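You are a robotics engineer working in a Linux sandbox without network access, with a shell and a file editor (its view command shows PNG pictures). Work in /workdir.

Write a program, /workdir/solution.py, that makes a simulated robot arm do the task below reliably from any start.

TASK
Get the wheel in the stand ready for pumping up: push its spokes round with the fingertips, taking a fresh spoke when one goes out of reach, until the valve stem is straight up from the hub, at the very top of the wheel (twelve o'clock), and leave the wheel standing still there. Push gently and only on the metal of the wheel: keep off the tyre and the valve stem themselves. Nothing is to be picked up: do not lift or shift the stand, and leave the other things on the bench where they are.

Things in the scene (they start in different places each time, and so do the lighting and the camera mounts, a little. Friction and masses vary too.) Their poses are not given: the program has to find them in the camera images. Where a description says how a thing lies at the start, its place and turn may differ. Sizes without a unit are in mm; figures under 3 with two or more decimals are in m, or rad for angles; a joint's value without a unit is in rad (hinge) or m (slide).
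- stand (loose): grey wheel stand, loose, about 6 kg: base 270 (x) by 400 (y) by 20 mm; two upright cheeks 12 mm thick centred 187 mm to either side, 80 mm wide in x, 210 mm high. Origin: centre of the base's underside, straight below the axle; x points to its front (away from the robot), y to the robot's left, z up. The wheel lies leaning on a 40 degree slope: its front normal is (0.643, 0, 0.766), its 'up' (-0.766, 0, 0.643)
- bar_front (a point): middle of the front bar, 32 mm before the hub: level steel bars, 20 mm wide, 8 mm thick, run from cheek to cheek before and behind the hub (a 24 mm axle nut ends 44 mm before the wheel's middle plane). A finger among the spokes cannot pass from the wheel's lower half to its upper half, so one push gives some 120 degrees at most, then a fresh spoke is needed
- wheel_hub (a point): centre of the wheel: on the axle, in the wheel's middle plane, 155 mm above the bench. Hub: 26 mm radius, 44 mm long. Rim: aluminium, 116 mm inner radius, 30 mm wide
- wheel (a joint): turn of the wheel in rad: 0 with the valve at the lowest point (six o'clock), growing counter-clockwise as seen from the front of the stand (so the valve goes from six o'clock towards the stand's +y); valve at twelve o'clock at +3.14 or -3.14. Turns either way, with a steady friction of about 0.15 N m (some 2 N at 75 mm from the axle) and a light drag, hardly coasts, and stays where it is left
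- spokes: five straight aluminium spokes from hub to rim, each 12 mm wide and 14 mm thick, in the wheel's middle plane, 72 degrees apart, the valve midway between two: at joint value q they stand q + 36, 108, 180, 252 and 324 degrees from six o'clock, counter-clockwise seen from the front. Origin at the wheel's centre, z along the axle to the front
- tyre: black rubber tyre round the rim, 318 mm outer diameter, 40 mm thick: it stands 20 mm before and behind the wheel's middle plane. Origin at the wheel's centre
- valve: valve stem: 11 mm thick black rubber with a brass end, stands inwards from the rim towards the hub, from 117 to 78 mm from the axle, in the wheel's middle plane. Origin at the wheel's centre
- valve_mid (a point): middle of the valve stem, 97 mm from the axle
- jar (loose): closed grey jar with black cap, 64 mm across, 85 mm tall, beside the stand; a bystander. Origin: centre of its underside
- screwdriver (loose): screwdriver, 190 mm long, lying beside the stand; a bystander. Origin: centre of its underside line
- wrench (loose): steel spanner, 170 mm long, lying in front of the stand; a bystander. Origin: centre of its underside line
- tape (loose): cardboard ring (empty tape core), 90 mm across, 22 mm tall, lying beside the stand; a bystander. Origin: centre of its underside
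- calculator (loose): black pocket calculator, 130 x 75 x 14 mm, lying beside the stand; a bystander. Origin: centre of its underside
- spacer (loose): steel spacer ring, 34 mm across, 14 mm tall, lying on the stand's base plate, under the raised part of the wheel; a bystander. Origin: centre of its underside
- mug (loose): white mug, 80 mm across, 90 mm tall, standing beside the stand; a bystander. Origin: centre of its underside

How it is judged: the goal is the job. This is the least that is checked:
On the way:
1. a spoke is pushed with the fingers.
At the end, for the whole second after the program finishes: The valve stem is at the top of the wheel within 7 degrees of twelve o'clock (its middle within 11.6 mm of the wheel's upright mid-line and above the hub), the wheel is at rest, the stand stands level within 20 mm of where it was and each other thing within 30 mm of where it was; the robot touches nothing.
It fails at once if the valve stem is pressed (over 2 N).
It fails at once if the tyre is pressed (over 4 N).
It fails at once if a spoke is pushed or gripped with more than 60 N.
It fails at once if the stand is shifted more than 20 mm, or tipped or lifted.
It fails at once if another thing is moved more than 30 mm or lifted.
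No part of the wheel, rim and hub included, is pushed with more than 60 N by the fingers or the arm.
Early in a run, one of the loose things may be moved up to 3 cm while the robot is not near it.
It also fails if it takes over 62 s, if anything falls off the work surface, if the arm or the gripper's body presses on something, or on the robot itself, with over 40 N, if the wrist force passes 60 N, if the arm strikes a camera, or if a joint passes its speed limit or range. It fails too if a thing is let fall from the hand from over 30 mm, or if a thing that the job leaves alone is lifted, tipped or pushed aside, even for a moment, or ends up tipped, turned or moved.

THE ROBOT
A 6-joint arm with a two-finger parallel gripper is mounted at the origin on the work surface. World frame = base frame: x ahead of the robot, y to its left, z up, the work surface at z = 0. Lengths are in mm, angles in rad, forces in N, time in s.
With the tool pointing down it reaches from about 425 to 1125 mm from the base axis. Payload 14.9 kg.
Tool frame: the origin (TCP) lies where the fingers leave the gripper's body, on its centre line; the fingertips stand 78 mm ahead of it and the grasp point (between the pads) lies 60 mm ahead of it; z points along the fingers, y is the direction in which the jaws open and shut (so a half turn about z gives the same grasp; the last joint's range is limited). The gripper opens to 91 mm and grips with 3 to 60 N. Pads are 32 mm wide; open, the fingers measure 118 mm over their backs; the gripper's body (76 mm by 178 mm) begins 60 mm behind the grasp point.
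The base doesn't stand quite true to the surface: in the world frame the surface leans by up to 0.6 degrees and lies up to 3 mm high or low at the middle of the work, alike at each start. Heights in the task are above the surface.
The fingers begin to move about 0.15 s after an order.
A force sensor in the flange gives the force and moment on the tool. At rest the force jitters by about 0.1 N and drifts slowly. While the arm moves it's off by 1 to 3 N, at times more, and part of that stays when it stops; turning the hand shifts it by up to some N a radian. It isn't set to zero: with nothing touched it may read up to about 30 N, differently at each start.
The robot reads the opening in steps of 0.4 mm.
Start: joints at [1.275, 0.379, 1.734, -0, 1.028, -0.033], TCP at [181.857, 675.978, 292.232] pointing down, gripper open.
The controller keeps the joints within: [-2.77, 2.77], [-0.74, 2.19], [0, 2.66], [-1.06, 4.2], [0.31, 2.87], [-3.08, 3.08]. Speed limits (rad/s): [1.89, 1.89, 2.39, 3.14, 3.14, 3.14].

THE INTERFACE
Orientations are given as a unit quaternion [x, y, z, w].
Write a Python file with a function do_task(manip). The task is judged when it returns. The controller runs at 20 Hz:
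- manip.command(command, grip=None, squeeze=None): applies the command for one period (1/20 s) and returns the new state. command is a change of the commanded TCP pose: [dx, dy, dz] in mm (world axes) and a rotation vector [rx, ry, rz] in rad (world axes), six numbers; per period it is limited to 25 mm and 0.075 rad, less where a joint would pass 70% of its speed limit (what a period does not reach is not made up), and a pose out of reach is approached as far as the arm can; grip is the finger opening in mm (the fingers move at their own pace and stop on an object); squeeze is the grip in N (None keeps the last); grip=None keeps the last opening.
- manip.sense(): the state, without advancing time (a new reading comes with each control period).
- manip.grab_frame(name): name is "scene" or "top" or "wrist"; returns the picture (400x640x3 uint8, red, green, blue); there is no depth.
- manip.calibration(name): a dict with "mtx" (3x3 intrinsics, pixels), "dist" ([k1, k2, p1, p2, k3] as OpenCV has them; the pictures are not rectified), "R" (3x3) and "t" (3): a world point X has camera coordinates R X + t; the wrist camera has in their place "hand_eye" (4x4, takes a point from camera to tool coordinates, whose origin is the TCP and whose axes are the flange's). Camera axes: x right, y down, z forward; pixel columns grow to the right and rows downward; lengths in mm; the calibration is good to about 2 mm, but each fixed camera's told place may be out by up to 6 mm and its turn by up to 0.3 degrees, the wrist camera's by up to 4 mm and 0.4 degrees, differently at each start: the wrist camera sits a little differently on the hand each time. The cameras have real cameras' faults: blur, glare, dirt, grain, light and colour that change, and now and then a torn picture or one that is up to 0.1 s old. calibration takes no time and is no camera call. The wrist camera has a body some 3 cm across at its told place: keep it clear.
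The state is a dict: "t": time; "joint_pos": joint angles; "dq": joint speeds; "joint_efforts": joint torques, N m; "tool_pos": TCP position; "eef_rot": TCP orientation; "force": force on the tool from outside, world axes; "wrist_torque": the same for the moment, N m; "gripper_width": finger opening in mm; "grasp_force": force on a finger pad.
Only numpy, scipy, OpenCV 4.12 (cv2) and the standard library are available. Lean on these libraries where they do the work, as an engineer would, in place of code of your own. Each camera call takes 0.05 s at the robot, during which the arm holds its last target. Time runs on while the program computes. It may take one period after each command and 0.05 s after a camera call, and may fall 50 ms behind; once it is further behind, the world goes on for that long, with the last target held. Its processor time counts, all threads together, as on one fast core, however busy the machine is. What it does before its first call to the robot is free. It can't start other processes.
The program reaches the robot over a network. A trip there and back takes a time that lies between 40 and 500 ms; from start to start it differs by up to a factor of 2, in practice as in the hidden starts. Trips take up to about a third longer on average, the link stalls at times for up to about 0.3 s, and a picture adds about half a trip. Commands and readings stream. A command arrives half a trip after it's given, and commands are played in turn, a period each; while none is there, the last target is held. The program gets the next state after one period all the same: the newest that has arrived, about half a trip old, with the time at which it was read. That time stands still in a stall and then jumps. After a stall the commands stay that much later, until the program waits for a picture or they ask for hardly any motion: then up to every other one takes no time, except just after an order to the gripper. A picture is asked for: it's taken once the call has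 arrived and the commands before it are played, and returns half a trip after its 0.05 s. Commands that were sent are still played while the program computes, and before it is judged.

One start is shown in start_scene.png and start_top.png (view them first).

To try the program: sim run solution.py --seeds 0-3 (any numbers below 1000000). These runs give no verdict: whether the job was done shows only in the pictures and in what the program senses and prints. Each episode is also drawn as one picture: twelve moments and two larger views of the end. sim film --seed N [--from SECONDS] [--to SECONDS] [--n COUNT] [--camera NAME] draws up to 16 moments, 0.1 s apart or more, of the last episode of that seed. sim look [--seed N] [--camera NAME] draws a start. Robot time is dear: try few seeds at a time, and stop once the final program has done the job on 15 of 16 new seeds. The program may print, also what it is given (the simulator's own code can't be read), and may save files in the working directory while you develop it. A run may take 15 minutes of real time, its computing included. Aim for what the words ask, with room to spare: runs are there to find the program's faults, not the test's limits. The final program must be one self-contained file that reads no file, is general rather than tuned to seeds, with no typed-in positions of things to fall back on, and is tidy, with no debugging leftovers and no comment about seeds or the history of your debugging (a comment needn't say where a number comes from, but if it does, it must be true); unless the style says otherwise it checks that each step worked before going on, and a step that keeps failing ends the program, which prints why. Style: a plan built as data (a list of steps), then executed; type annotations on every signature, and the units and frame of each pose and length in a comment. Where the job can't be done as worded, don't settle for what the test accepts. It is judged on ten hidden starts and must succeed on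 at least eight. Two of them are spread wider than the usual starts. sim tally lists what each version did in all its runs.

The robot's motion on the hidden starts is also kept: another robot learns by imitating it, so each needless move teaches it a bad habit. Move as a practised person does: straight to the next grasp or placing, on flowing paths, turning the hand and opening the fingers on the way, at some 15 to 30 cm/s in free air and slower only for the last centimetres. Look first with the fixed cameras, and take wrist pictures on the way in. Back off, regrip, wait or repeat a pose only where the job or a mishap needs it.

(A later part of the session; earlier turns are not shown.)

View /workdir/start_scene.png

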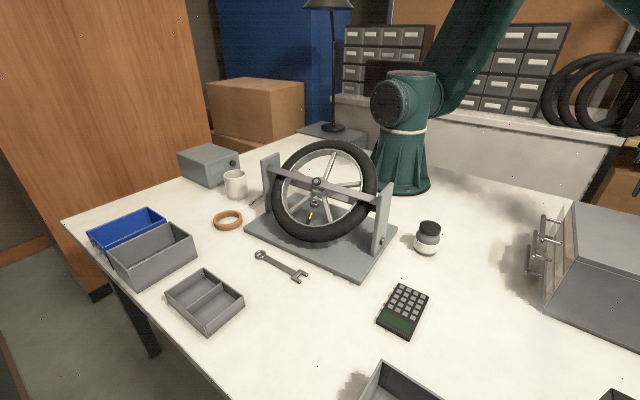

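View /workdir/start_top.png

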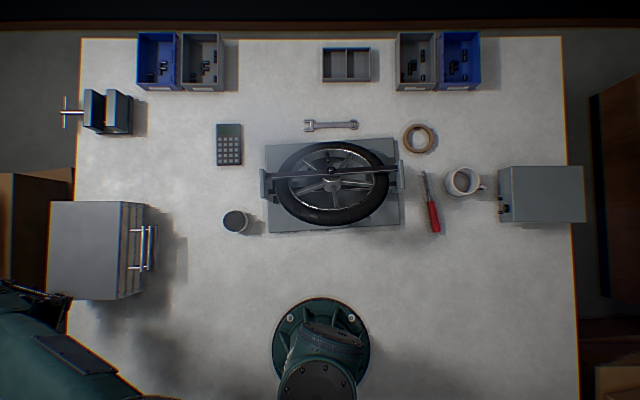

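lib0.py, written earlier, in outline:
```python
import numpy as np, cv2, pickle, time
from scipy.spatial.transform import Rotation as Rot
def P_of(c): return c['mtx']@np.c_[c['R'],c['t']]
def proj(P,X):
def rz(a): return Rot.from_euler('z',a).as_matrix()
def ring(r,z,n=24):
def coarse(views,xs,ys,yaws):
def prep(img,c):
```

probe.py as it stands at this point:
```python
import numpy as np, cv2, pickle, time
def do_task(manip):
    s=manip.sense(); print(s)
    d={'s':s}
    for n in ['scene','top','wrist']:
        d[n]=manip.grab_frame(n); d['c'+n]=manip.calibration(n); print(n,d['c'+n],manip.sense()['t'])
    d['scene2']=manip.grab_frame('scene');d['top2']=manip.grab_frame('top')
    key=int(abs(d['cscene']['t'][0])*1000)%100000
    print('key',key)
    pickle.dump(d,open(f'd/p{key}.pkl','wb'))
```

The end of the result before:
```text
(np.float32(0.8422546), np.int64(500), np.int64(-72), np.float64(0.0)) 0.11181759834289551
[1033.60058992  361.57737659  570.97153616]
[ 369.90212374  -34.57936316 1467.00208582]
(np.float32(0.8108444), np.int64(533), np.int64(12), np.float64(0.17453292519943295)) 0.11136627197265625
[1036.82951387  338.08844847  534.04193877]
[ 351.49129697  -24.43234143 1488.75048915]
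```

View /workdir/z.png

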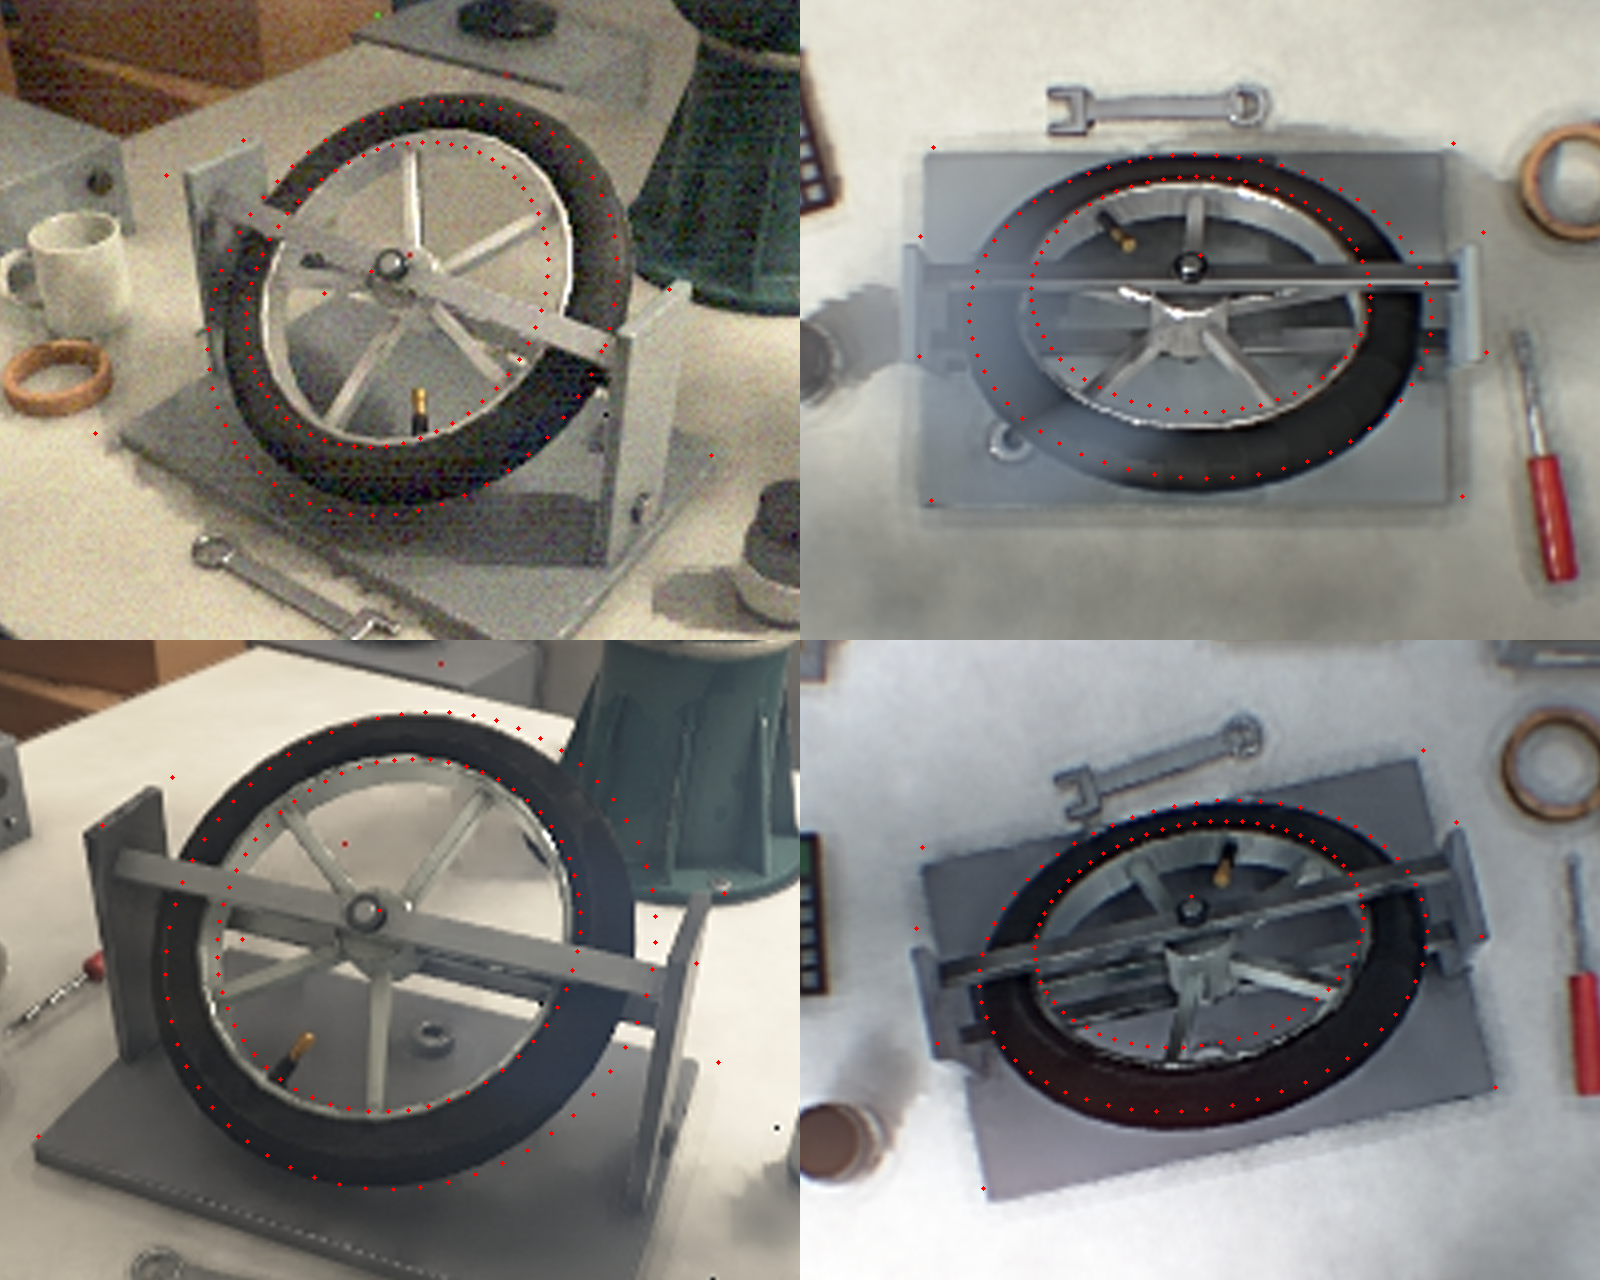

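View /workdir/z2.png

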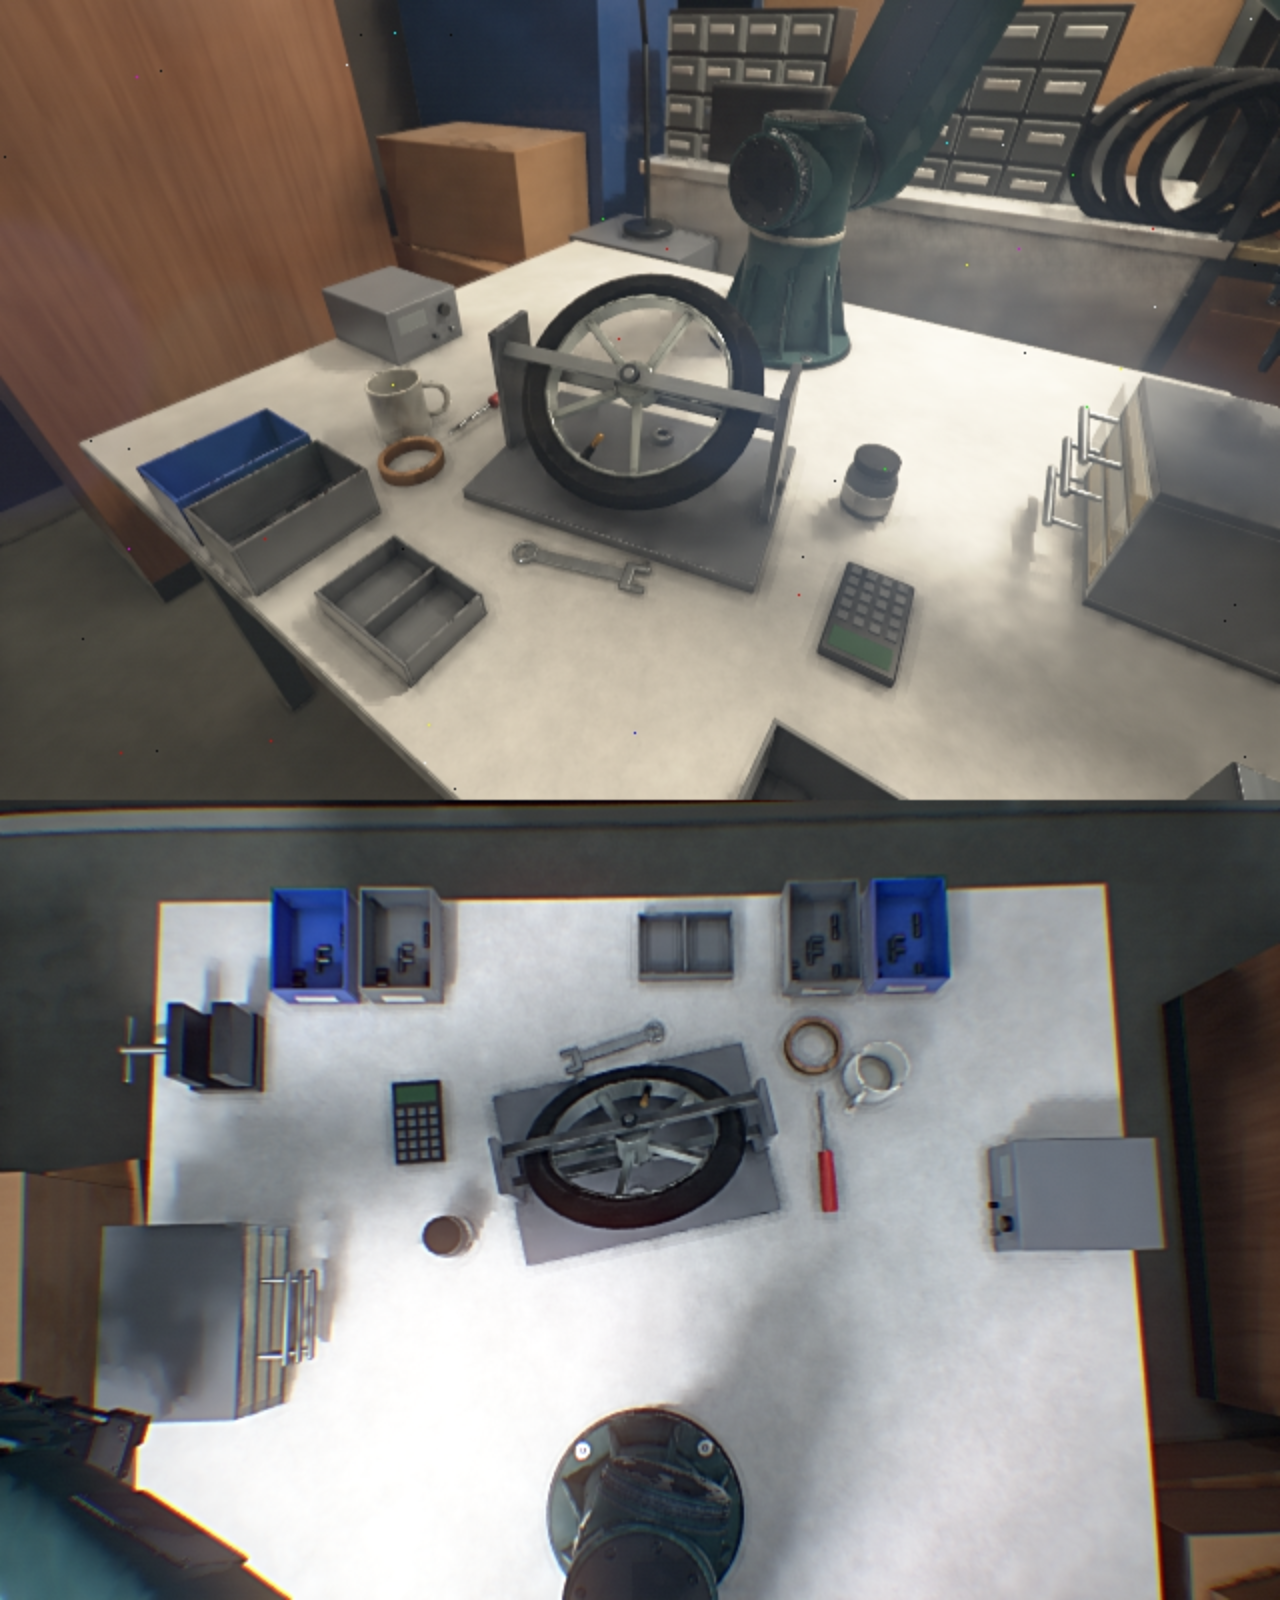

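```bash
cd /workdir; cat > t1.py <<'E'
from lib0 import *
d=pickle.load(open('d/p93076.pkl','rb'))
def und(p,c): return cv2.undistortPoints(np.array([[p]],float),c['mtx'],c['dist'],P=c['mtx']).reshape(2,1)
for a,b in [((1157,493),(244,424)),((1146,378),(236,619)),((1086,602),(289,427))]:
    X=cv2.triangulatePoints(P_of(d['cscene']),P_of(d['ctop']),und(np.array(a)/2,d['cscene']),und(np.array(b)/2,d['ctop']));print((X[:3]/X[3]).ravel())
E
python3 t1.py
cat lib0.py > probe.py; cat >> probe.py <<'E'
def do_task(manip):
    s=manip.sense(); d={'s':s,'log':[],'shots':[]}
    for n in ['scene','top']:
        d[n]=manip.grab_frame(n)
    for n in ['scene','top','wrist']: d['c'+n]=manip.calibration(n)
    b=find(d);print(b)
    Rw=rz(b[3])@W;hub=np.array([b[1],b[2],155.])
    cur=[s['tool_pos'].copy(),Rot.from_quat(s['eef_rot'])]
    def go(p,R,T,lift=0,grip=0):
        p0,R0=cur; n=int(T*20); rv=(R*R0.inv()).as_rotvec()
        for i in range(1,n+1):
            u=i/n;u=u*u*(3-2*u)
            pp=p0+(p-p0)*u+np.array([0,0,lift*4*u*(1-u)]);RR=Rot.from_rotvec(rv*u)*R0
            st=manip.command(np.r_[pp-cur[0],(RR*cur[1].inv()).as_rotvec()],grip=grip,squeeze=20);cur[:]=pp,RR
            d['log'].append((pp,RR.as_quat(),st))
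    def shot(names):
        sh={}
        for n in names: sh[n]=manip.grab_frame(n); sh['s'+n]=manip.sense()
        for i in range(10): d['log'].append((cur[0],cur[1].as_quat(),manip.command(np.zeros(6))))
        sh['wrist2']=manip.grab_frame('wrist');sh['s']=manip.sense();d['shots'].append(sh)
        print(cur[0],sh['swrist']['tool_pos'],sh['s']['tool_pos'],sh['s']['joint_pos'])
    Rt=Rot.from_matrix(Rw@np.diag([-1,1,-1.]))
    Rv=Rot.from_rotvec(-Rw[:,1]*np.radians(12))*Rt
    go(hub+Rw@[10,0,250],Rv,3.5,50);shot(['wrist','scene'])
    go(hub+Rw@[60,0,190],Rt,1.2);shot(['wrist','scene'])
    go(hub+Rw@[45,-60,140],Rt,1.2);shot(['wrist','scene','top'])
    go(hub+Rw@[45,60,140],Rot.from_rotvec(Rw[:,2]*.9)*Rt,1.6);shot(['wrist','scene'])
    key=int(abs(d['cscene']['t'][0])*1000)%100000
    print(key);pickle.dump(d,open(f'd/p{key}.pkl','wb'))
E
sim run probe.py --seeds 4-5
```

```text
[419.99248228 539.09545736 162.4333044 ]
[163.00952074 540.8940975  162.73484053]
[4.22355869e+02 5.41964407e+02 2.55906579e-01]
seed 4: ran (13.45 s, 0.07 s of it while the program computed)
  peaks (forces smoothed over 0.04 s; joint_speed as a share of its limit): {'wrist_N': 1.12, 'joint_speed': 0.32}
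  printed:
    (np.float32(0.90243), np.int64(473), np.int64(39), np.float64(0.06981317007977317))
    [640.94723682  50.74401485 340.08323468] [640.82076638  51.52972796 340.92442569] [640.80268969  51.58427627 340.96906839] [ 0.04698258  0.40193876  1.64933793 -0.00980889  1.5785991  -1.59152695]
    [640.682848    50.72552698 261.98118761] [640.80824604  51.03270378 262.4954456 ] [640.83151413  51.03901502 263.21925237] [ 0.04720511  0.55634639  1.6174699  -0.01348586  1.6647869  -1.58937759]
    [601.3444699  -12.17179427 233.3207796 ] [601.44933893 -11.9088837  233.97528061] [601.66927161 -11.56933699 234.09872316] [-0.03662061  0.53363406  1.71796033 -0.06743622  1.58501267 -1.65369035]
    [592.97369305 107.53589176 233.3207796 ] [593.05367453 108.03589841 233.97540754] [593.10561358 107.544968   233.97564289] [ 0.12849083  0.53524946  1.71593172  0.0386549   1.58847633 -2.42430906]
    83993
seed 5: ran (13.04 s, 0.08 s of it while the program computed)
  peaks (forces smoothed over 0.04 s; joint_speed as a share of its limit): {'wrist_N': 21.18, 'joint_speed': 0.44}
  printed:
    (np.float32(0.78616846), np.int64(446), np.int64(-48), np.float64(-0.3490658503988659))
    [ 604.20415649 -105.5816039   340.08323468] [ 604.30178388 -105.09564265  340.71524703] [ 604.12991289 -104.69110319  340.96160915] [-0.22756012  0.35343659  1.71705608  0.05779404  1.55640612 -1.46479893]
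    [ 603.9551056  -105.49095679  261.98118761] [ 604.08107429 -105.18587915  262.49556692] [ 604.10789893 -105.17442225  263.19399956] [-0.23371145  0.51186405  1.68861123  0.07525272  1.634695   -1.47743968]
    [ 542.43506367 -146.95015906  233.3207796 ] [ 542.4883329  -146.70859975  233.95818577] [ 542.8516722  -146.47373976  234.09420889] [-0.31314204  0.48010721  1.80428415  0.02402261  1.55460375 -1.54389404]
    [583.47748086 -34.18704457 233.3207796 ] [583.62085151 -33.70046653 233.96732958] [583.49874719 -34.15650178 233.97530653] [-0.14184937  0.50545871  1.76428771  0.13365055  1.56015135 -2.31176718]
    41596
seed 4 drawn, picture: /workdir/pics/film_4_4.png
seed 5 drawn, picture: /workdir/pics/film_4_5.png
2 run
```

```bash
cd /workdir; cat > t2.py <<'E'
from lib0 import *
np.set_printoptions(precision=2,suppress=True,linewidth=160)
rows=[]
for k in (83993,41596):
    d=pickle.load(open(f'd/p{k}.pkl','rb'))
    rows.append(cv2.vconcat([s['wrist'] for s in d['shots']]))
for p,q,s in d['log'][::3]: print(round(s['t'],2),p,s['tool_pos'],s['force']-d['s']['force'],s['gripper_width'],round(s['grasp_force'],1))
rows.append(cv2.vconcat([s['scene'] for s in d['shots']]))
cv2.imwrite('z.png',cv2.hconcat(rows)[...,::-1])
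E
python3 t2.py
```

View /workdir/z.png

View /workdir/pics/film_4_5.png

```text
0.38 [182.02 675.19 291.74] [181.85 675.93 292.12] [-0.07 -0.07  0.1 ] 91.125 0.0
0.53 [185.74 668.31 293.91] [183.69 672.38 293.26] [-0.36  0.96 -0.68] 91.125 0.0
0.68 [193.59 653.79 298.39] [190.17 660.29 297.  ] [ 0.94  0.52 -0.19] 82.5 0.0
0.83 [205.16 632.39 304.74] [200.69 640.9  302.93] [ 0.57  1.1  -0.8 ] 70.87500000000001 0.0
0.97 [220.06 604.84 312.47] [213.76 616.75 309.96] [-0.45  2.15  1.06] 59.25000000000001 0.0
1.13 [237.88 571.88 321.07] [231.43 583.94 318.84] [-0.42  0.84  1.34] 46.875 0.0
1.28 [258.23 534.24 330.02] [250.82 547.82 327.77] [ 0.03  0.67 -0.24] 34.875 0.0
1.43 [280.71 492.67 338.82] [272.44 507.52 336.72] [ 0.6  -0.26 -0.04] 22.875 0.0
1.58 [304.92 447.9  347.04] [295.92 463.77 345.23] [ 1.48  0.7  -0.03] 10.875000000000002 0.0
1.73 [330.46 400.67 354.28] [320.88 417.31 352.92] [ 0.92 -1.42  0.95] 0.75 0.0
1.88 [356.93 351.72 360.24] [346.91 368.86 359.42] [0.11 0.31 0.39] 0.375 0.0
1.98 [383.93 301.78 364.71] [364.68 335.82 362.98] [ 0.84 -0.69  1.83] 0.375 0.0
2.18 [411.07 251.6  367.55] [392.76 283.91 367.03] [ 2.05 -0.74  0.53] 0.375 0.0
2.33 [437.94 201.91 368.73] [420.1  233.03 369.39] [ 0.71 -0.53  0.1 ] 0.375 0.0
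2.48 [464.14 153.45 368.33] [446.82 183.48 370.01] [ 2.26 -1.78  0.2 ] 0.375 0.0
2.63 [489.28 106.95 366.5 ] [472.67 135.55 369.05] [1.63 1.21 1.88] 0.375 0.0
2.77 [512.96  63.17 363.48] [496.    92.38 366.88] [ 3.58 -1.19  0.54] 0.375 0.0
2.93 [534.77  22.83 359.58] [520.38  47.24 363.3 ] [ 4.58 -1.57  0.11] 0.375 0.0
3.08 [554.32 -13.34 355.18] [541.43   8.29 359.12] [ 1.84 -0.34 -0.05] 0.375 0.0
3.23 [571.22 -44.58 350.69] [560.09 -26.2  354.6 ] [ 3.51 -0.87  1.71] 0.375 0.0
3.38 [585.05 -70.16 346.54] [576.1  -55.46 350.1 ] [ 2.29 -0.49  1.4 ] 0.375 0.0
3.53 [595.43 -89.35 343.15] [589.23 -78.6  345.94] [ 2.11 -1.   -0.24] 0.375 0.0
3.68 [ 601.94 -101.4   340.89] [598.55 -95.01 342.68] [ 2.83 -0.13  0.  ] 0.375 0.0
3.83 [ 604.2  -105.58  340.08] [ 602.86 -102.6   341.09] [1.29 2.89 1.03] 0.375 0.0
4.34 [ 604.2  -105.58  340.08] [ 604.14 -104.7   340.95] [ 2.87 -0.92  0.4 ] 0.375 0.0
4.49 [ 604.2  -105.58  340.08] [ 604.14 -104.69  340.97] [ 2.49 -0.88  0.34] 0.375 0.0
4.63 [ 604.2  -105.58  340.08] [ 604.13 -104.69  340.96] [ 2.9  -1.13  0.02] 0.375 0.0
4.93 [ 604.2  -105.58  338.55] [ 604.18 -104.71  340.78] [ 2.29 -0.87  0.27] 0.375 0.0
5.08 [ 604.18 -105.57  331.33] [ 604.31 -104.9   335.9 ] [2.85 0.28 0.26] 0.375 0.0
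5.23 [ 604.14 -105.56  319.83] [ 604.23 -105.09  325.14] [ 3.32 -1.19  0.37] 0.375 0.0
5.38 [ 604.1  -105.54  305.9 ] [ 604.13 -105.19  311.31] [ 3.39 -0.4  -0.79] 0.375 0.0
5.53 [ 604.05 -105.53  291.36] [ 604.06 -105.22  296.46] [ 3.92 -1.16 -0.94] 0.375 0.0
5.67 [ 604.01 -105.51  278.04] [ 604.01 -105.21  283.1 ] [ 3.67 -2.18 -0.7 ] 0.375 0.0
5.83 [ 603.97 -105.5   267.77] [ 603.98 -105.19  270.8 ] [ 3.51 -1.75  0.96] 0.375 0.0
5.98 [ 603.96 -105.49  262.38] [ 603.97 -105.18  263.52] [ 3.77 -1.48  0.41] 0.375 0.0
6.42 [ 603.96 -105.49  261.98] [ 604.17 -105.19  263.18] [ 3.93 -1.18 -0.24] 0.375 0.0
6.57 [ 603.96 -105.49  261.98] [ 604.12 -105.18  263.19] [ 4.   -1.11 -0.32] 0.375 0.0
6.72 [ 603.96 -105.49  261.98] [ 604.11 -105.17  263.19] [ 3.84 -1.66 -0.44] 0.375 0.0
7.0 [ 603.64 -105.7   261.84] [ 604.11 -105.17  263.19] [ 4.06 -1.27 -0.31] 0.375 0.0
7.15 [ 599.4  -108.56  259.86] [ 601.92 -106.7   262.09] [ 3.45 -1.27  0.  ] 0.375 0.0
7.3 [ 591.31 -114.01  256.09] [ 594.76 -111.45  258.5 ] [ 3.89 -1.5   0.03] 0.375 0.0
7.45 [ 580.81 -121.09  251.2 ] [ 584.62 -118.22  253.63] [ 3.85 -2.19 -0.21] 0.375 0.0
7.59 [ 569.36 -128.81  245.86] [ 573.8  -125.5   248.55] [ 4.18 -2.08 -0.47] 0.375 0.0
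7.75 [ 558.38 -136.2   240.75] [ 561.76 -133.63  242.94] [ 4.02 -0.8  -0.73] 0.375 0.0
7.9 [ 549.33 -142.3   236.53] [ 551.85 -140.32  238.32] [ 4.76 -0.84 -0.14] 0.375 0.0
8.04 [ 543.65 -146.13  233.88] [ 545.12 -144.87  235.18] [ 4.35 -0.42 -0.23] 0.375 0.0
8.62 [ 542.44 -146.95  233.32] [ 542.85 -146.48  234.1 ] [ 4.07 -1.02 -0.43] 0.375 0.0
8.77 [ 542.44 -146.95  233.32] [ 542.85 -146.48  234.09] [ 4.22 -0.94 -0.31] 0.375 0.0
8.92 [ 542.44 -146.95  233.32] [ 542.85 -146.48  234.09] [ 4.06 -1.23 -0.05] 0.375 0.0
9.07 [ 542.44 -146.95  233.32] [ 542.85 -146.48  234.1 ] [ 3.89 -1.25 -0.22] 0.375 0.0
9.35 [ 543.45 -144.16  233.32] [ 543.16 -145.55  234.08] [ 4.48 -1.07  0.33] 0.375 0.0
9.5 [ 546.22 -136.54  233.32] [ 545.23 -139.58  234.02] [ 3.52 -2.42 -0.49] 0.375 0.0
9.65 [ 550.35 -125.21  233.32] [ 548.9  -129.35  234.01] [ 4.32 -2.3   0.86] 0.375 0.0
9.8 [ 555.42 -111.27  233.32] [ 553.7  -116.13  234.01] [ 3.37 -3.22 -0.01] 0.375 0.0
9.95 [561.03 -95.85 233.32] [ 559.18 -101.01  234.01] [ 1.89 -1.7  -0.16] 0.375 0.0
10.1 [566.78 -80.05 233.32] [564.94 -85.12 234.01] [ 2.39 -1.56  1.38] 0.375 0.0
10.25 [572.26 -65.   233.32] [570.58 -69.57 234.01] [ 2.36 -3.73 -0.37] 0.375 0.0
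10.4 [577.06 -51.81 233.32] [575.7  -55.47 234.01] [ 1.51 -2.58  0.43] 0.375 0.0
10.54 [580.78 -41.59 233.32] [579.68 -44.51 234.  ] [ 2.67 -3.12  0.57] 0.375 0.0
10.7 [583.02 -35.45 233.32] [582.73 -36.12 234.  ] [ 1.7  -3.22  0.54] 0.375 0.0
11.12 [583.48 -34.19 233.32] [583.51 -34.07 233.97] [ 2.56 -3.    0.83] 0.375 0.0
11.28 [583.48 -34.19 233.32] [583.5  -34.14 233.97] [ 3.05 -2.91  0.55] 0.375 0.0
11.43 [583.48 -34.19 233.32] [583.5  -34.15 233.98] [ 2.45 -2.92  0.72] 0.375 0.0
11.57 [583.48 -34.19 233.32] [583.5  -34.16 233.98] [ 2.53 -2.87  0.41] 0.375 0.0
```

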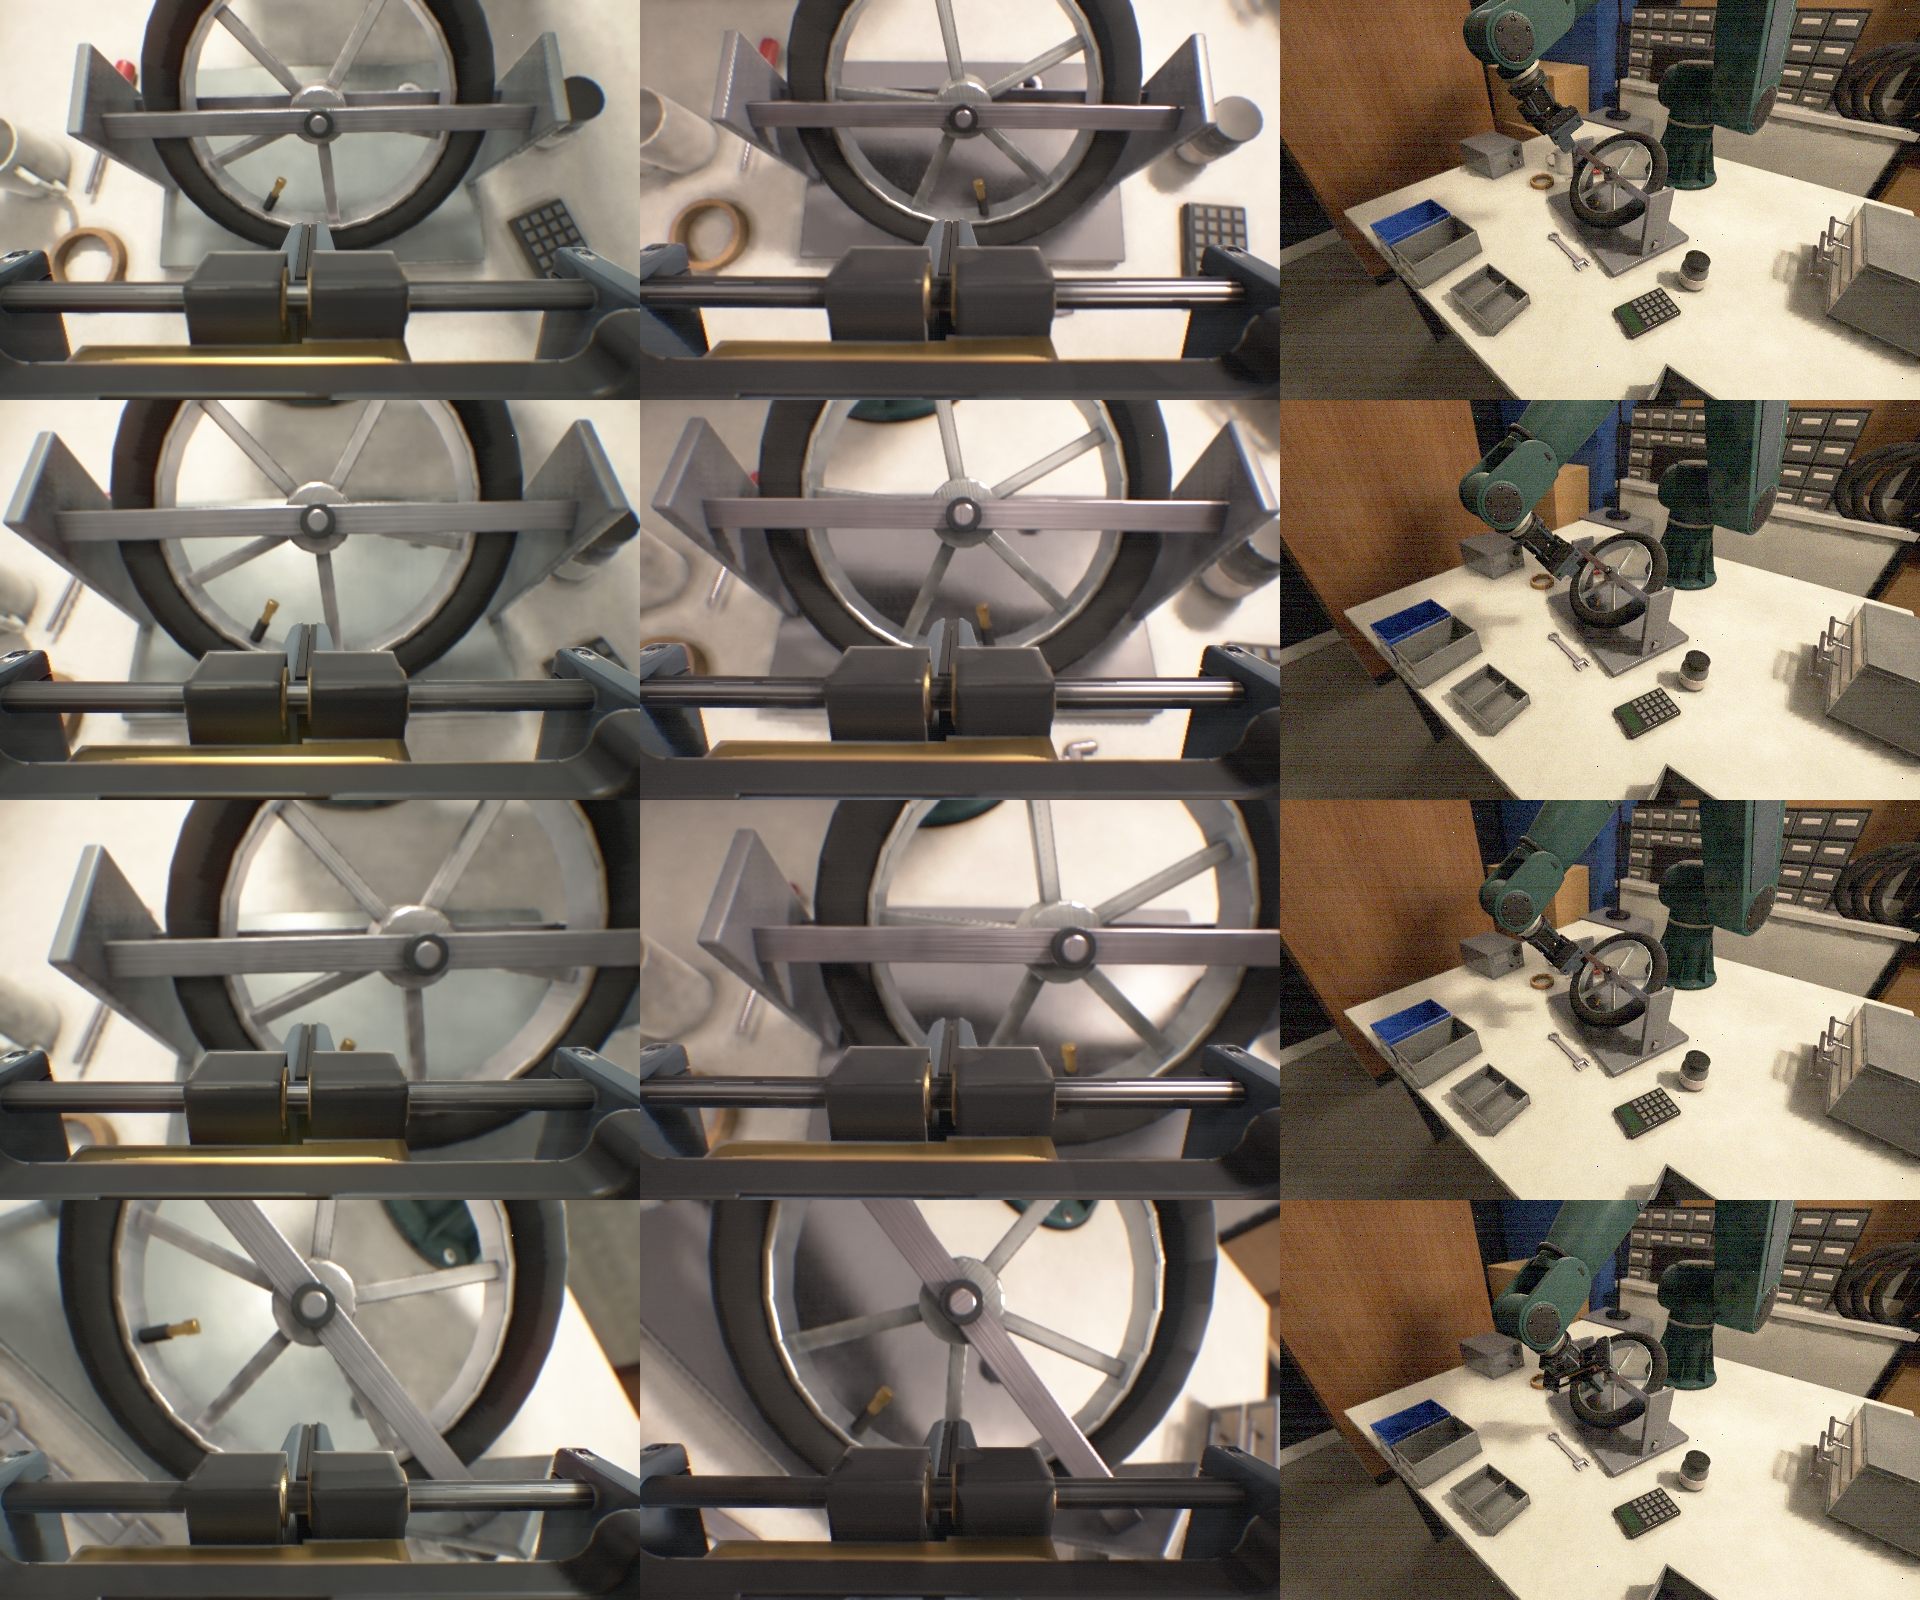

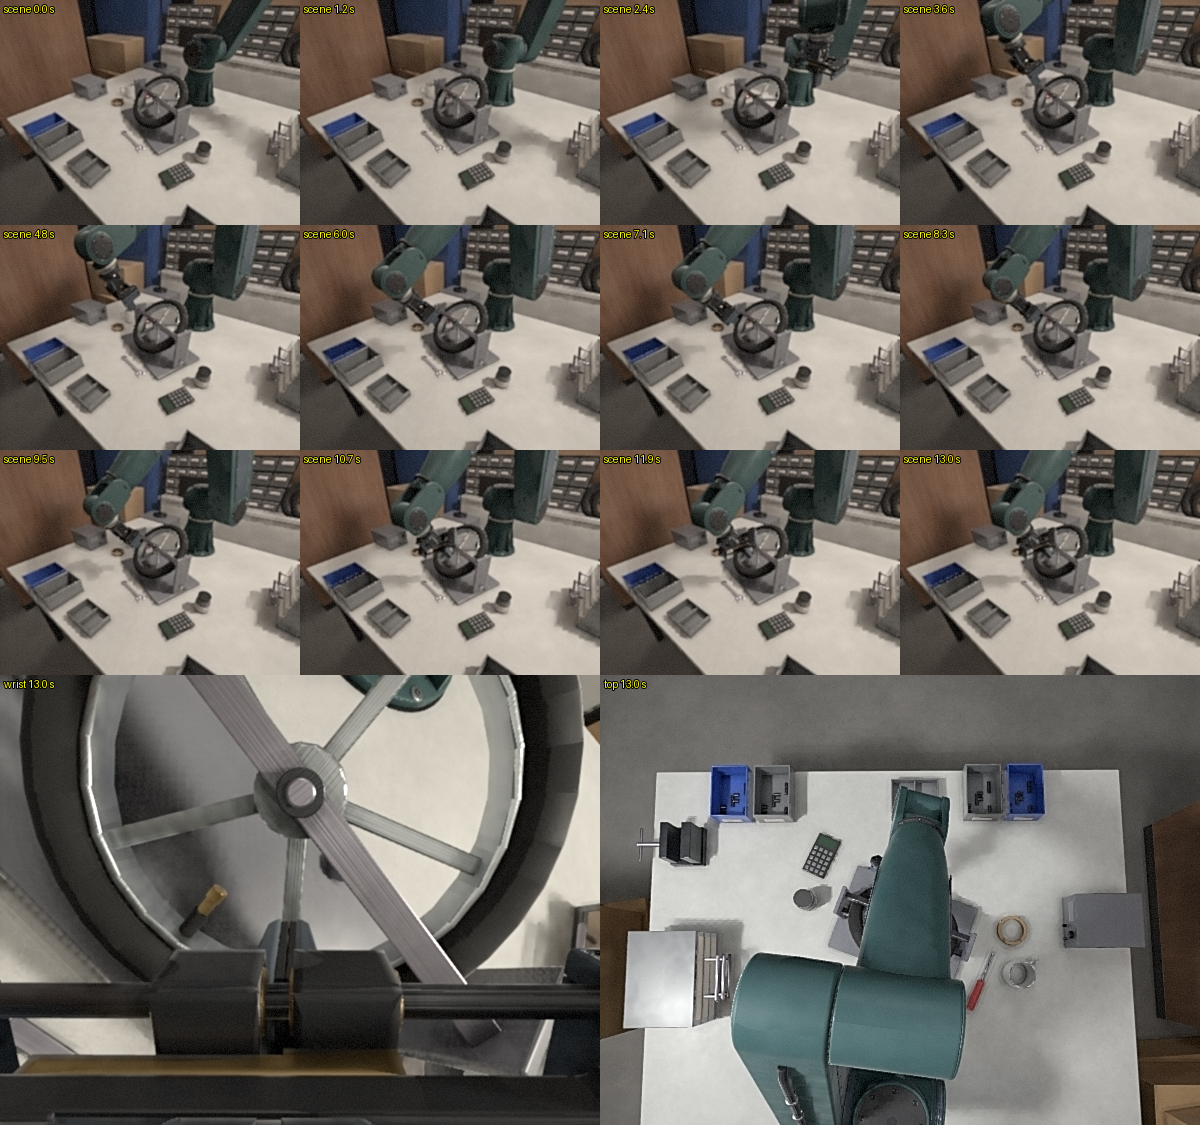

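```bash
cd /workdir; cat > t2.py <<'E'
from lib0 import *
np.set_printoptions(precision=2,suppress=True,linewidth=160)
d=pickle.load(open(f'd/p41596.pkl','rb'))
L=d['log']
for i,(p,q,s) in enumerate(L[:72]): print(round(s['t'],2),p,s['tool_pos'],s['force']-d['s']['force'],s['dq'])
print(max(np.linalg.norm(s['force']-d['s']['force']) for p,q,s in L), np.abs([s['dq'] for p,q,s in L]).max(0))
d4=pickle.load(open(f'd/p83993.pkl','rb'))
a=[cv2.resize(d4['shots'][3]['wrist'][190:290,250:370],None,fx=6,fy=6,interpolation=cv2.INTER_CUBIC)]
for i in(0,3):a.append(cv2.resize(d4['shots'][i]['scene'][90+i*25:190+i*25,250:370],None,fx=6,fy=6,interpolation=cv2.INTER_CUBIC))
cv2.imwrite('z.png',cv2.hconcat(a)[...,::-1])
E
python3 t2.py; sim film --seed 5 --from 2.4 --to 3.5 --n 12 --camera scene
```

View /workdir/z.png

```text
0.38 [182.02 675.19 291.74] [181.85 675.93 292.12] [-0.07 -0.07  0.1 ] [-0. -0. -0. -0. -0. -0.]
0.42 [182.78 673.79 292.18] [181.95 675.74 292.22] [0.14 0.36 0.32] [-0.01 -0.02  0.02  0.01 -0.   -0.02]
0.48 [184.02 671.49 292.91] [182.56 674.54 292.6 ] [-0.63  0.51 -0.29] [-0.04 -0.05  0.05  0.02  0.   -0.05]
0.53 [185.74 668.31 293.91] [183.69 672.38 293.26] [-0.36  0.96 -0.68] [-0.07 -0.08  0.09  0.04  0.   -0.08]
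0.57 [187.92 664.28 295.17] [185.05 669.82 294.05] [ 0.1   0.04 -0.31] [-0.09 -0.11  0.11  0.05 -0.   -0.11]
0.63 [190.54 659.43 296.67] [187.53 665.19 295.48] [ 0.14  0.47 -0.15] [-0.12 -0.14  0.14  0.06  0.   -0.14]
0.68 [193.59 653.79 298.39] [190.17 660.29 297.  ] [ 0.94  0.52 -0.19] [-0.14 -0.17  0.17  0.07  0.   -0.17]
0.73 [197.05 647.39 300.32] [193.27 654.58 298.77] [-0.7  -0.06  0.18] [-0.17 -0.19  0.19  0.09  0.01 -0.2 ]
0.78 [200.92 640.24 302.44] [196.78 648.11 300.75] [-0.05  0.7  -0.84] [-0.19 -0.21  0.21  0.1   0.01 -0.23]
0.83 [205.16 632.39 304.74] [200.69 640.9  302.93] [ 0.57  1.1  -0.8 ] [-0.21 -0.23  0.22  0.11  0.02 -0.25]
0.88 [209.78 623.85 307.19] [204.98 632.99 305.28] [ 1.17  1.19 -0.72] [-0.24 -0.25  0.24  0.12  0.02 -0.28]
0.93 [214.75 614.66 309.77] [209.62 624.4  307.78] [-0.6   1.02  0.77] [-0.26 -0.27  0.26  0.12  0.03 -0.31]
0.97 [220.06 604.84 312.47] [213.76 616.75 309.96] [-0.45  2.15  1.06] [-0.29 -0.28  0.26  0.13  0.04 -0.33]
1.03 [225.7  594.42 315.27] [219.91 605.34 313.13] [-1.33  1.16  0.88] [-0.31 -0.3   0.28  0.14  0.05 -0.36]
1.08 [231.64 583.42 318.14] [225.52 594.91 315.94] [-1.43  0.96  0.74] [-0.34 -0.31  0.28  0.15  0.06 -0.39]
1.13 [237.88 571.88 321.07] [231.43 583.94 318.84] [-0.42  0.84  1.34] [-0.36 -0.32  0.29  0.15  0.07 -0.41]
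1.18 [244.41 559.81 324.04] [237.63 572.4  321.78] [-0.54  1.82  1.41] [-0.39 -0.33  0.29  0.16  0.08 -0.44]
1.23 [251.19 547.26 327.03] [244.09 560.36 324.77] [-2.17  0.96  0.7 ] [-0.42 -0.33  0.29  0.16  0.1  -0.47]
1.28 [258.23 534.24 330.02] [250.82 547.82 327.77] [ 0.03  0.67 -0.24] [-0.45 -0.34  0.29  0.16  0.11 -0.49]
1.33 [265.51 520.78 332.99] [257.8  534.81 330.78] [ 0.13  1.34 -0.69] [-0.48 -0.34  0.29  0.17  0.13 -0.52]
1.38 [273.01 506.92 335.93] [265.01 521.38 333.77] [ 1.49 -0.99  0.34] [-0.5  -0.34  0.28  0.17  0.14 -0.55]
1.43 [280.71 492.67 338.82] [272.44 507.52 336.72] [ 0.6  -0.26 -0.04] [-0.53 -0.33  0.27  0.17  0.16 -0.57]
1.48 [288.61 478.06 341.65] [280.08 493.29 339.63] [ 0.98 -0.18 -0.57] [-0.56 -0.33  0.26  0.16  0.18 -0.59]
1.53 [296.69 463.13 344.39] [287.91 478.69 342.47] [ 1.79 -0.57 -0.26] [-0.59 -0.32  0.25  0.16  0.19 -0.62]
1.58 [304.92 447.9  347.04] [295.92 463.77 345.23] [ 1.48  0.7  -0.03] [-0.62 -0.31  0.24  0.15  0.21 -0.64]
1.63 [313.31 432.39 349.57] [304.1  448.55 347.91] [ 0.69  2.21 -0.84] [-0.65 -0.29  0.22  0.15  0.23 -0.66]
1.68 [321.83 416.64 351.99] [312.42 433.06 350.48] [ 1.19  1.03 -0.07] [-0.67 -0.27  0.2   0.14  0.24 -0.68]
1.73 [330.46 400.67 354.28] [320.88 417.31 352.92] [ 0.92 -1.42  0.95] [-0.7  -0.25  0.19  0.13  0.25 -0.69]
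1.78 [339.2  384.51 356.42] [329.45 401.34 355.23] [-0.59 -1.79  0.31] [-0.72 -0.23  0.16  0.11  0.27 -0.71]
1.83 [348.03 368.18 358.41] [338.14 385.18 357.4 ] [ 1.45 -0.19  0.26] [-0.74 -0.21  0.14  0.1   0.28 -0.72]
1.88 [356.93 351.72 360.24] [346.91 368.86 359.42] [0.11 0.31 0.39] [-0.76 -0.18  0.12  0.09  0.29 -0.73]
1.93 [365.89 335.14 361.9 ] [354.29 355.15 360.99] [1.39 0.43 0.05] [-0.77 -0.15  0.1   0.08  0.3  -0.74]
1.98 [374.9  318.49 363.39] [364.68 335.82 362.98] [ 0.84 -0.69  1.83] [-0.79 -0.12  0.07  0.06  0.3  -0.74]
1.98 [383.93 301.78 364.71] [364.68 335.82 362.98] [ 0.84 -0.69  1.83] [-0.79 -0.12  0.07  0.06  0.3  -0.74]
2.08 [392.98 285.04 365.84] [377.19 313.02 365.  ] [ 4.84 -5.18  0.53] [ 0.07  0.02 -0.02 -0.01 -0.05  0.12]
2.13 [402.03 268.31 366.78] [383.64 301.16 365.85] [0.84 0.44 0.39] [-0.81 -0.05  0.02  0.04  0.32 -0.79]
2.18 [411.07 251.6  367.55] [392.76 283.91 367.03] [ 2.05 -0.74  0.53] [-0.82 -0.02 -0.01  0.    0.32 -0.78]
2.23 [420.07 234.94 368.12] [401.93 266.77 368.02] [2.52 0.12 0.04] [-0.81  0.01 -0.03 -0.01  0.3  -0.74]
2.28 [429.03 218.37 368.52] [411.05 249.82 368.81] [1.29 0.23 0.22] [-0.8   0.05 -0.06 -0.02  0.29 -0.72]
2.33 [437.94 201.91 368.73] [420.1  233.03 369.39] [ 0.71 -0.53  0.1 ] [-0.79  0.08 -0.09 -0.04  0.29 -0.7 ]
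2.38 [446.76 185.58 368.77] [429.08 216.36 369.78] [ 1.63 -1.27  1.14] [-0.77  0.12 -0.11 -0.05  0.28 -0.68]
2.43 [455.5  169.42 368.63] [437.99 199.85 369.99] [ 0.74 -2.2  -0.08] [-0.75  0.15 -0.13 -0.06  0.27 -0.67]
2.48 [464.14 153.45 368.33] [446.82 183.48 370.01] [ 2.26 -1.78  0.2 ] [-0.73  0.18 -0.16 -0.08  0.26 -0.64]
2.52 [472.66 137.69 367.87] [454.11 170.   369.9 ] [ 1.89 -1.52 -0.35] [-0.71  0.2  -0.18 -0.09  0.25 -0.62]
2.58 [481.04 122.19 367.25] [464.17 151.31 369.54] [ 3.69 -0.12  1.92] [-0.69  0.23 -0.2  -0.09  0.25 -0.59]
2.63 [489.28 106.95 366.5 ] [472.67 135.55 369.05] [1.63 1.21 1.88] [-0.66  0.25 -0.22 -0.1   0.24 -0.57]
2.68 [497.35  92.02 365.61] [481.05 120.05 368.42] [3.19 0.29 2.05] [-0.63  0.26 -0.23 -0.11  0.23 -0.54]
2.73 [505.25  77.42 364.6 ] [489.27 104.82 367.63] [2.52 0.79 0.61] [-0.6   0.28 -0.25 -0.11  0.22 -0.52]
2.77 [512.96  63.17 363.48] [496.    92.38 366.88] [ 3.58 -1.19  0.54] [-0.58  0.29 -0.26 -0.12  0.21 -0.49]
2.83 [520.45  49.3  362.26] [505.21  75.31 365.68] [ 3.07 -0.98  0.46] [-0.55  0.3  -0.27 -0.12  0.21 -0.46]
2.88 [527.73  35.84 360.96] [512.9   61.08 364.54] [ 2.47 -0.88 -0.26] [-0.52  0.31 -0.28 -0.12  0.2  -0.43]
2.93 [534.77  22.83 359.58] [520.38  47.24 363.3 ] [ 4.58 -1.57  0.11] [-0.49  0.32 -0.29 -0.12  0.19 -0.41]
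2.98 [541.56  10.27 358.15] [526.45  36.03 362.2 ] [ 3.87 -1.71  0.84] [-0.46  0.32 -0.3  -0.12  0.19 -0.38]
3.02 [548.08  -1.79 356.68] [533.51  22.97 360.81] [ 3.39 -1.04  0.42] [-0.43  0.32 -0.3  -0.12  0.18 -0.36]
3.08 [554.32 -13.34 355.18] [541.43   8.29 359.12] [ 1.84 -0.34 -0.05] [-0.41  0.32 -0.3  -0.11  0.17 -0.33]
3.13 [560.27 -24.33 353.68] [547.94  -3.74 357.64] [ 2.26 -2.12  0.99] [-0.38  0.31 -0.3  -0.11  0.16 -0.31]
3.18 [565.91 -34.75 352.17] [554.16 -15.24 356.12] [ 3.15 -1.68  1.63] [-0.35  0.3  -0.3  -0.11  0.16 -0.29]
3.23 [571.22 -44.58 350.69] [560.09 -26.2  354.6 ] [ 3.51 -0.87  1.71] [-0.33  0.3  -0.29 -0.1   0.15 -0.26]
3.28 [576.19 -53.77 349.25] [565.7  -36.59 353.08] [ 1.79 -0.78  2.14] [-0.3   0.29 -0.28 -0.1   0.15 -0.24]
3.33 [580.8  -62.31 347.86] [571.03 -46.36 351.58] [ 1.6  -1.39  2.27] [-0.27  0.28 -0.28 -0.09  0.14 -0.22]
3.38 [585.05 -70.16 346.54] [576.1  -55.46 350.1 ] [ 2.29 -0.49  1.4 ] [-0.25  0.26 -0.26 -0.09  0.13 -0.2 ]
3.43 [588.91 -77.3  345.31] [580.85 -63.89 348.65] [ 1.1  -1.45  0.3 ] [-0.22  0.25 -0.25 -0.08  0.12 -0.18]
3.48 [592.38 -83.71 344.17] [585.24 -71.61 347.26] [ 0.3  -1.11  0.48] [-0.2   0.23 -0.24 -0.07  0.11 -0.16]
3.53 [595.43 -89.35 343.15] [589.23 -78.6  345.94] [ 2.11 -1.   -0.24] [-0.18  0.21 -0.22 -0.07  0.1  -0.14]
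3.58 [598.05 -94.19 342.25] [592.79 -84.85 344.73] [ 2.35 -1.28 -0.26] [-0.16  0.19 -0.2  -0.06  0.09 -0.13]
3.63 [600.22 -98.22 341.49] [595.9  -90.32 343.64] [ 1.63 -0.44 -0.68] [-0.13  0.17 -0.17 -0.05  0.08 -0.11]
3.68 [ 601.94 -101.4   340.89] [598.55 -95.01 342.68] [ 2.83 -0.13  0.  ] [-0.11  0.14 -0.15 -0.04  0.07 -0.09]
3.68 [ 603.19 -103.7   340.45] [598.55 -95.01 342.68] [ 2.83 -0.13  0.  ] [-0.11  0.14 -0.15 -0.04  0.07 -0.09]
3.78 [ 603.95 -105.11  340.18] [ 602.44 -101.9   341.28] [ 2.67 -1.35 -0.25] [-0.07  0.09 -0.09 -0.03  0.04 -0.06]
3.83 [ 604.2  -105.58  340.08] [ 602.86 -102.6   341.09] [1.29 2.89 1.03] [-0.03  0.04 -0.05 -0.01  0.02 -0.02]
4.23 [ 604.2  -105.58  340.08] [ 604.15 -104.74  340.92] [ 2.51 -1.12  0.22] [-0. -0.  0.  0. -0. -0.]
4.29 [ 604.2  -105.58  340.08] [ 604.14 -104.71  340.93] [ 2.73 -1.    0.06] [ 0.  0.  0. -0.  0. -0.]
7.110753017742249 [0.82 0.34 0.3  0.17 0.32 0.79]
picture: /workdir/pics/part_0_5.png
```

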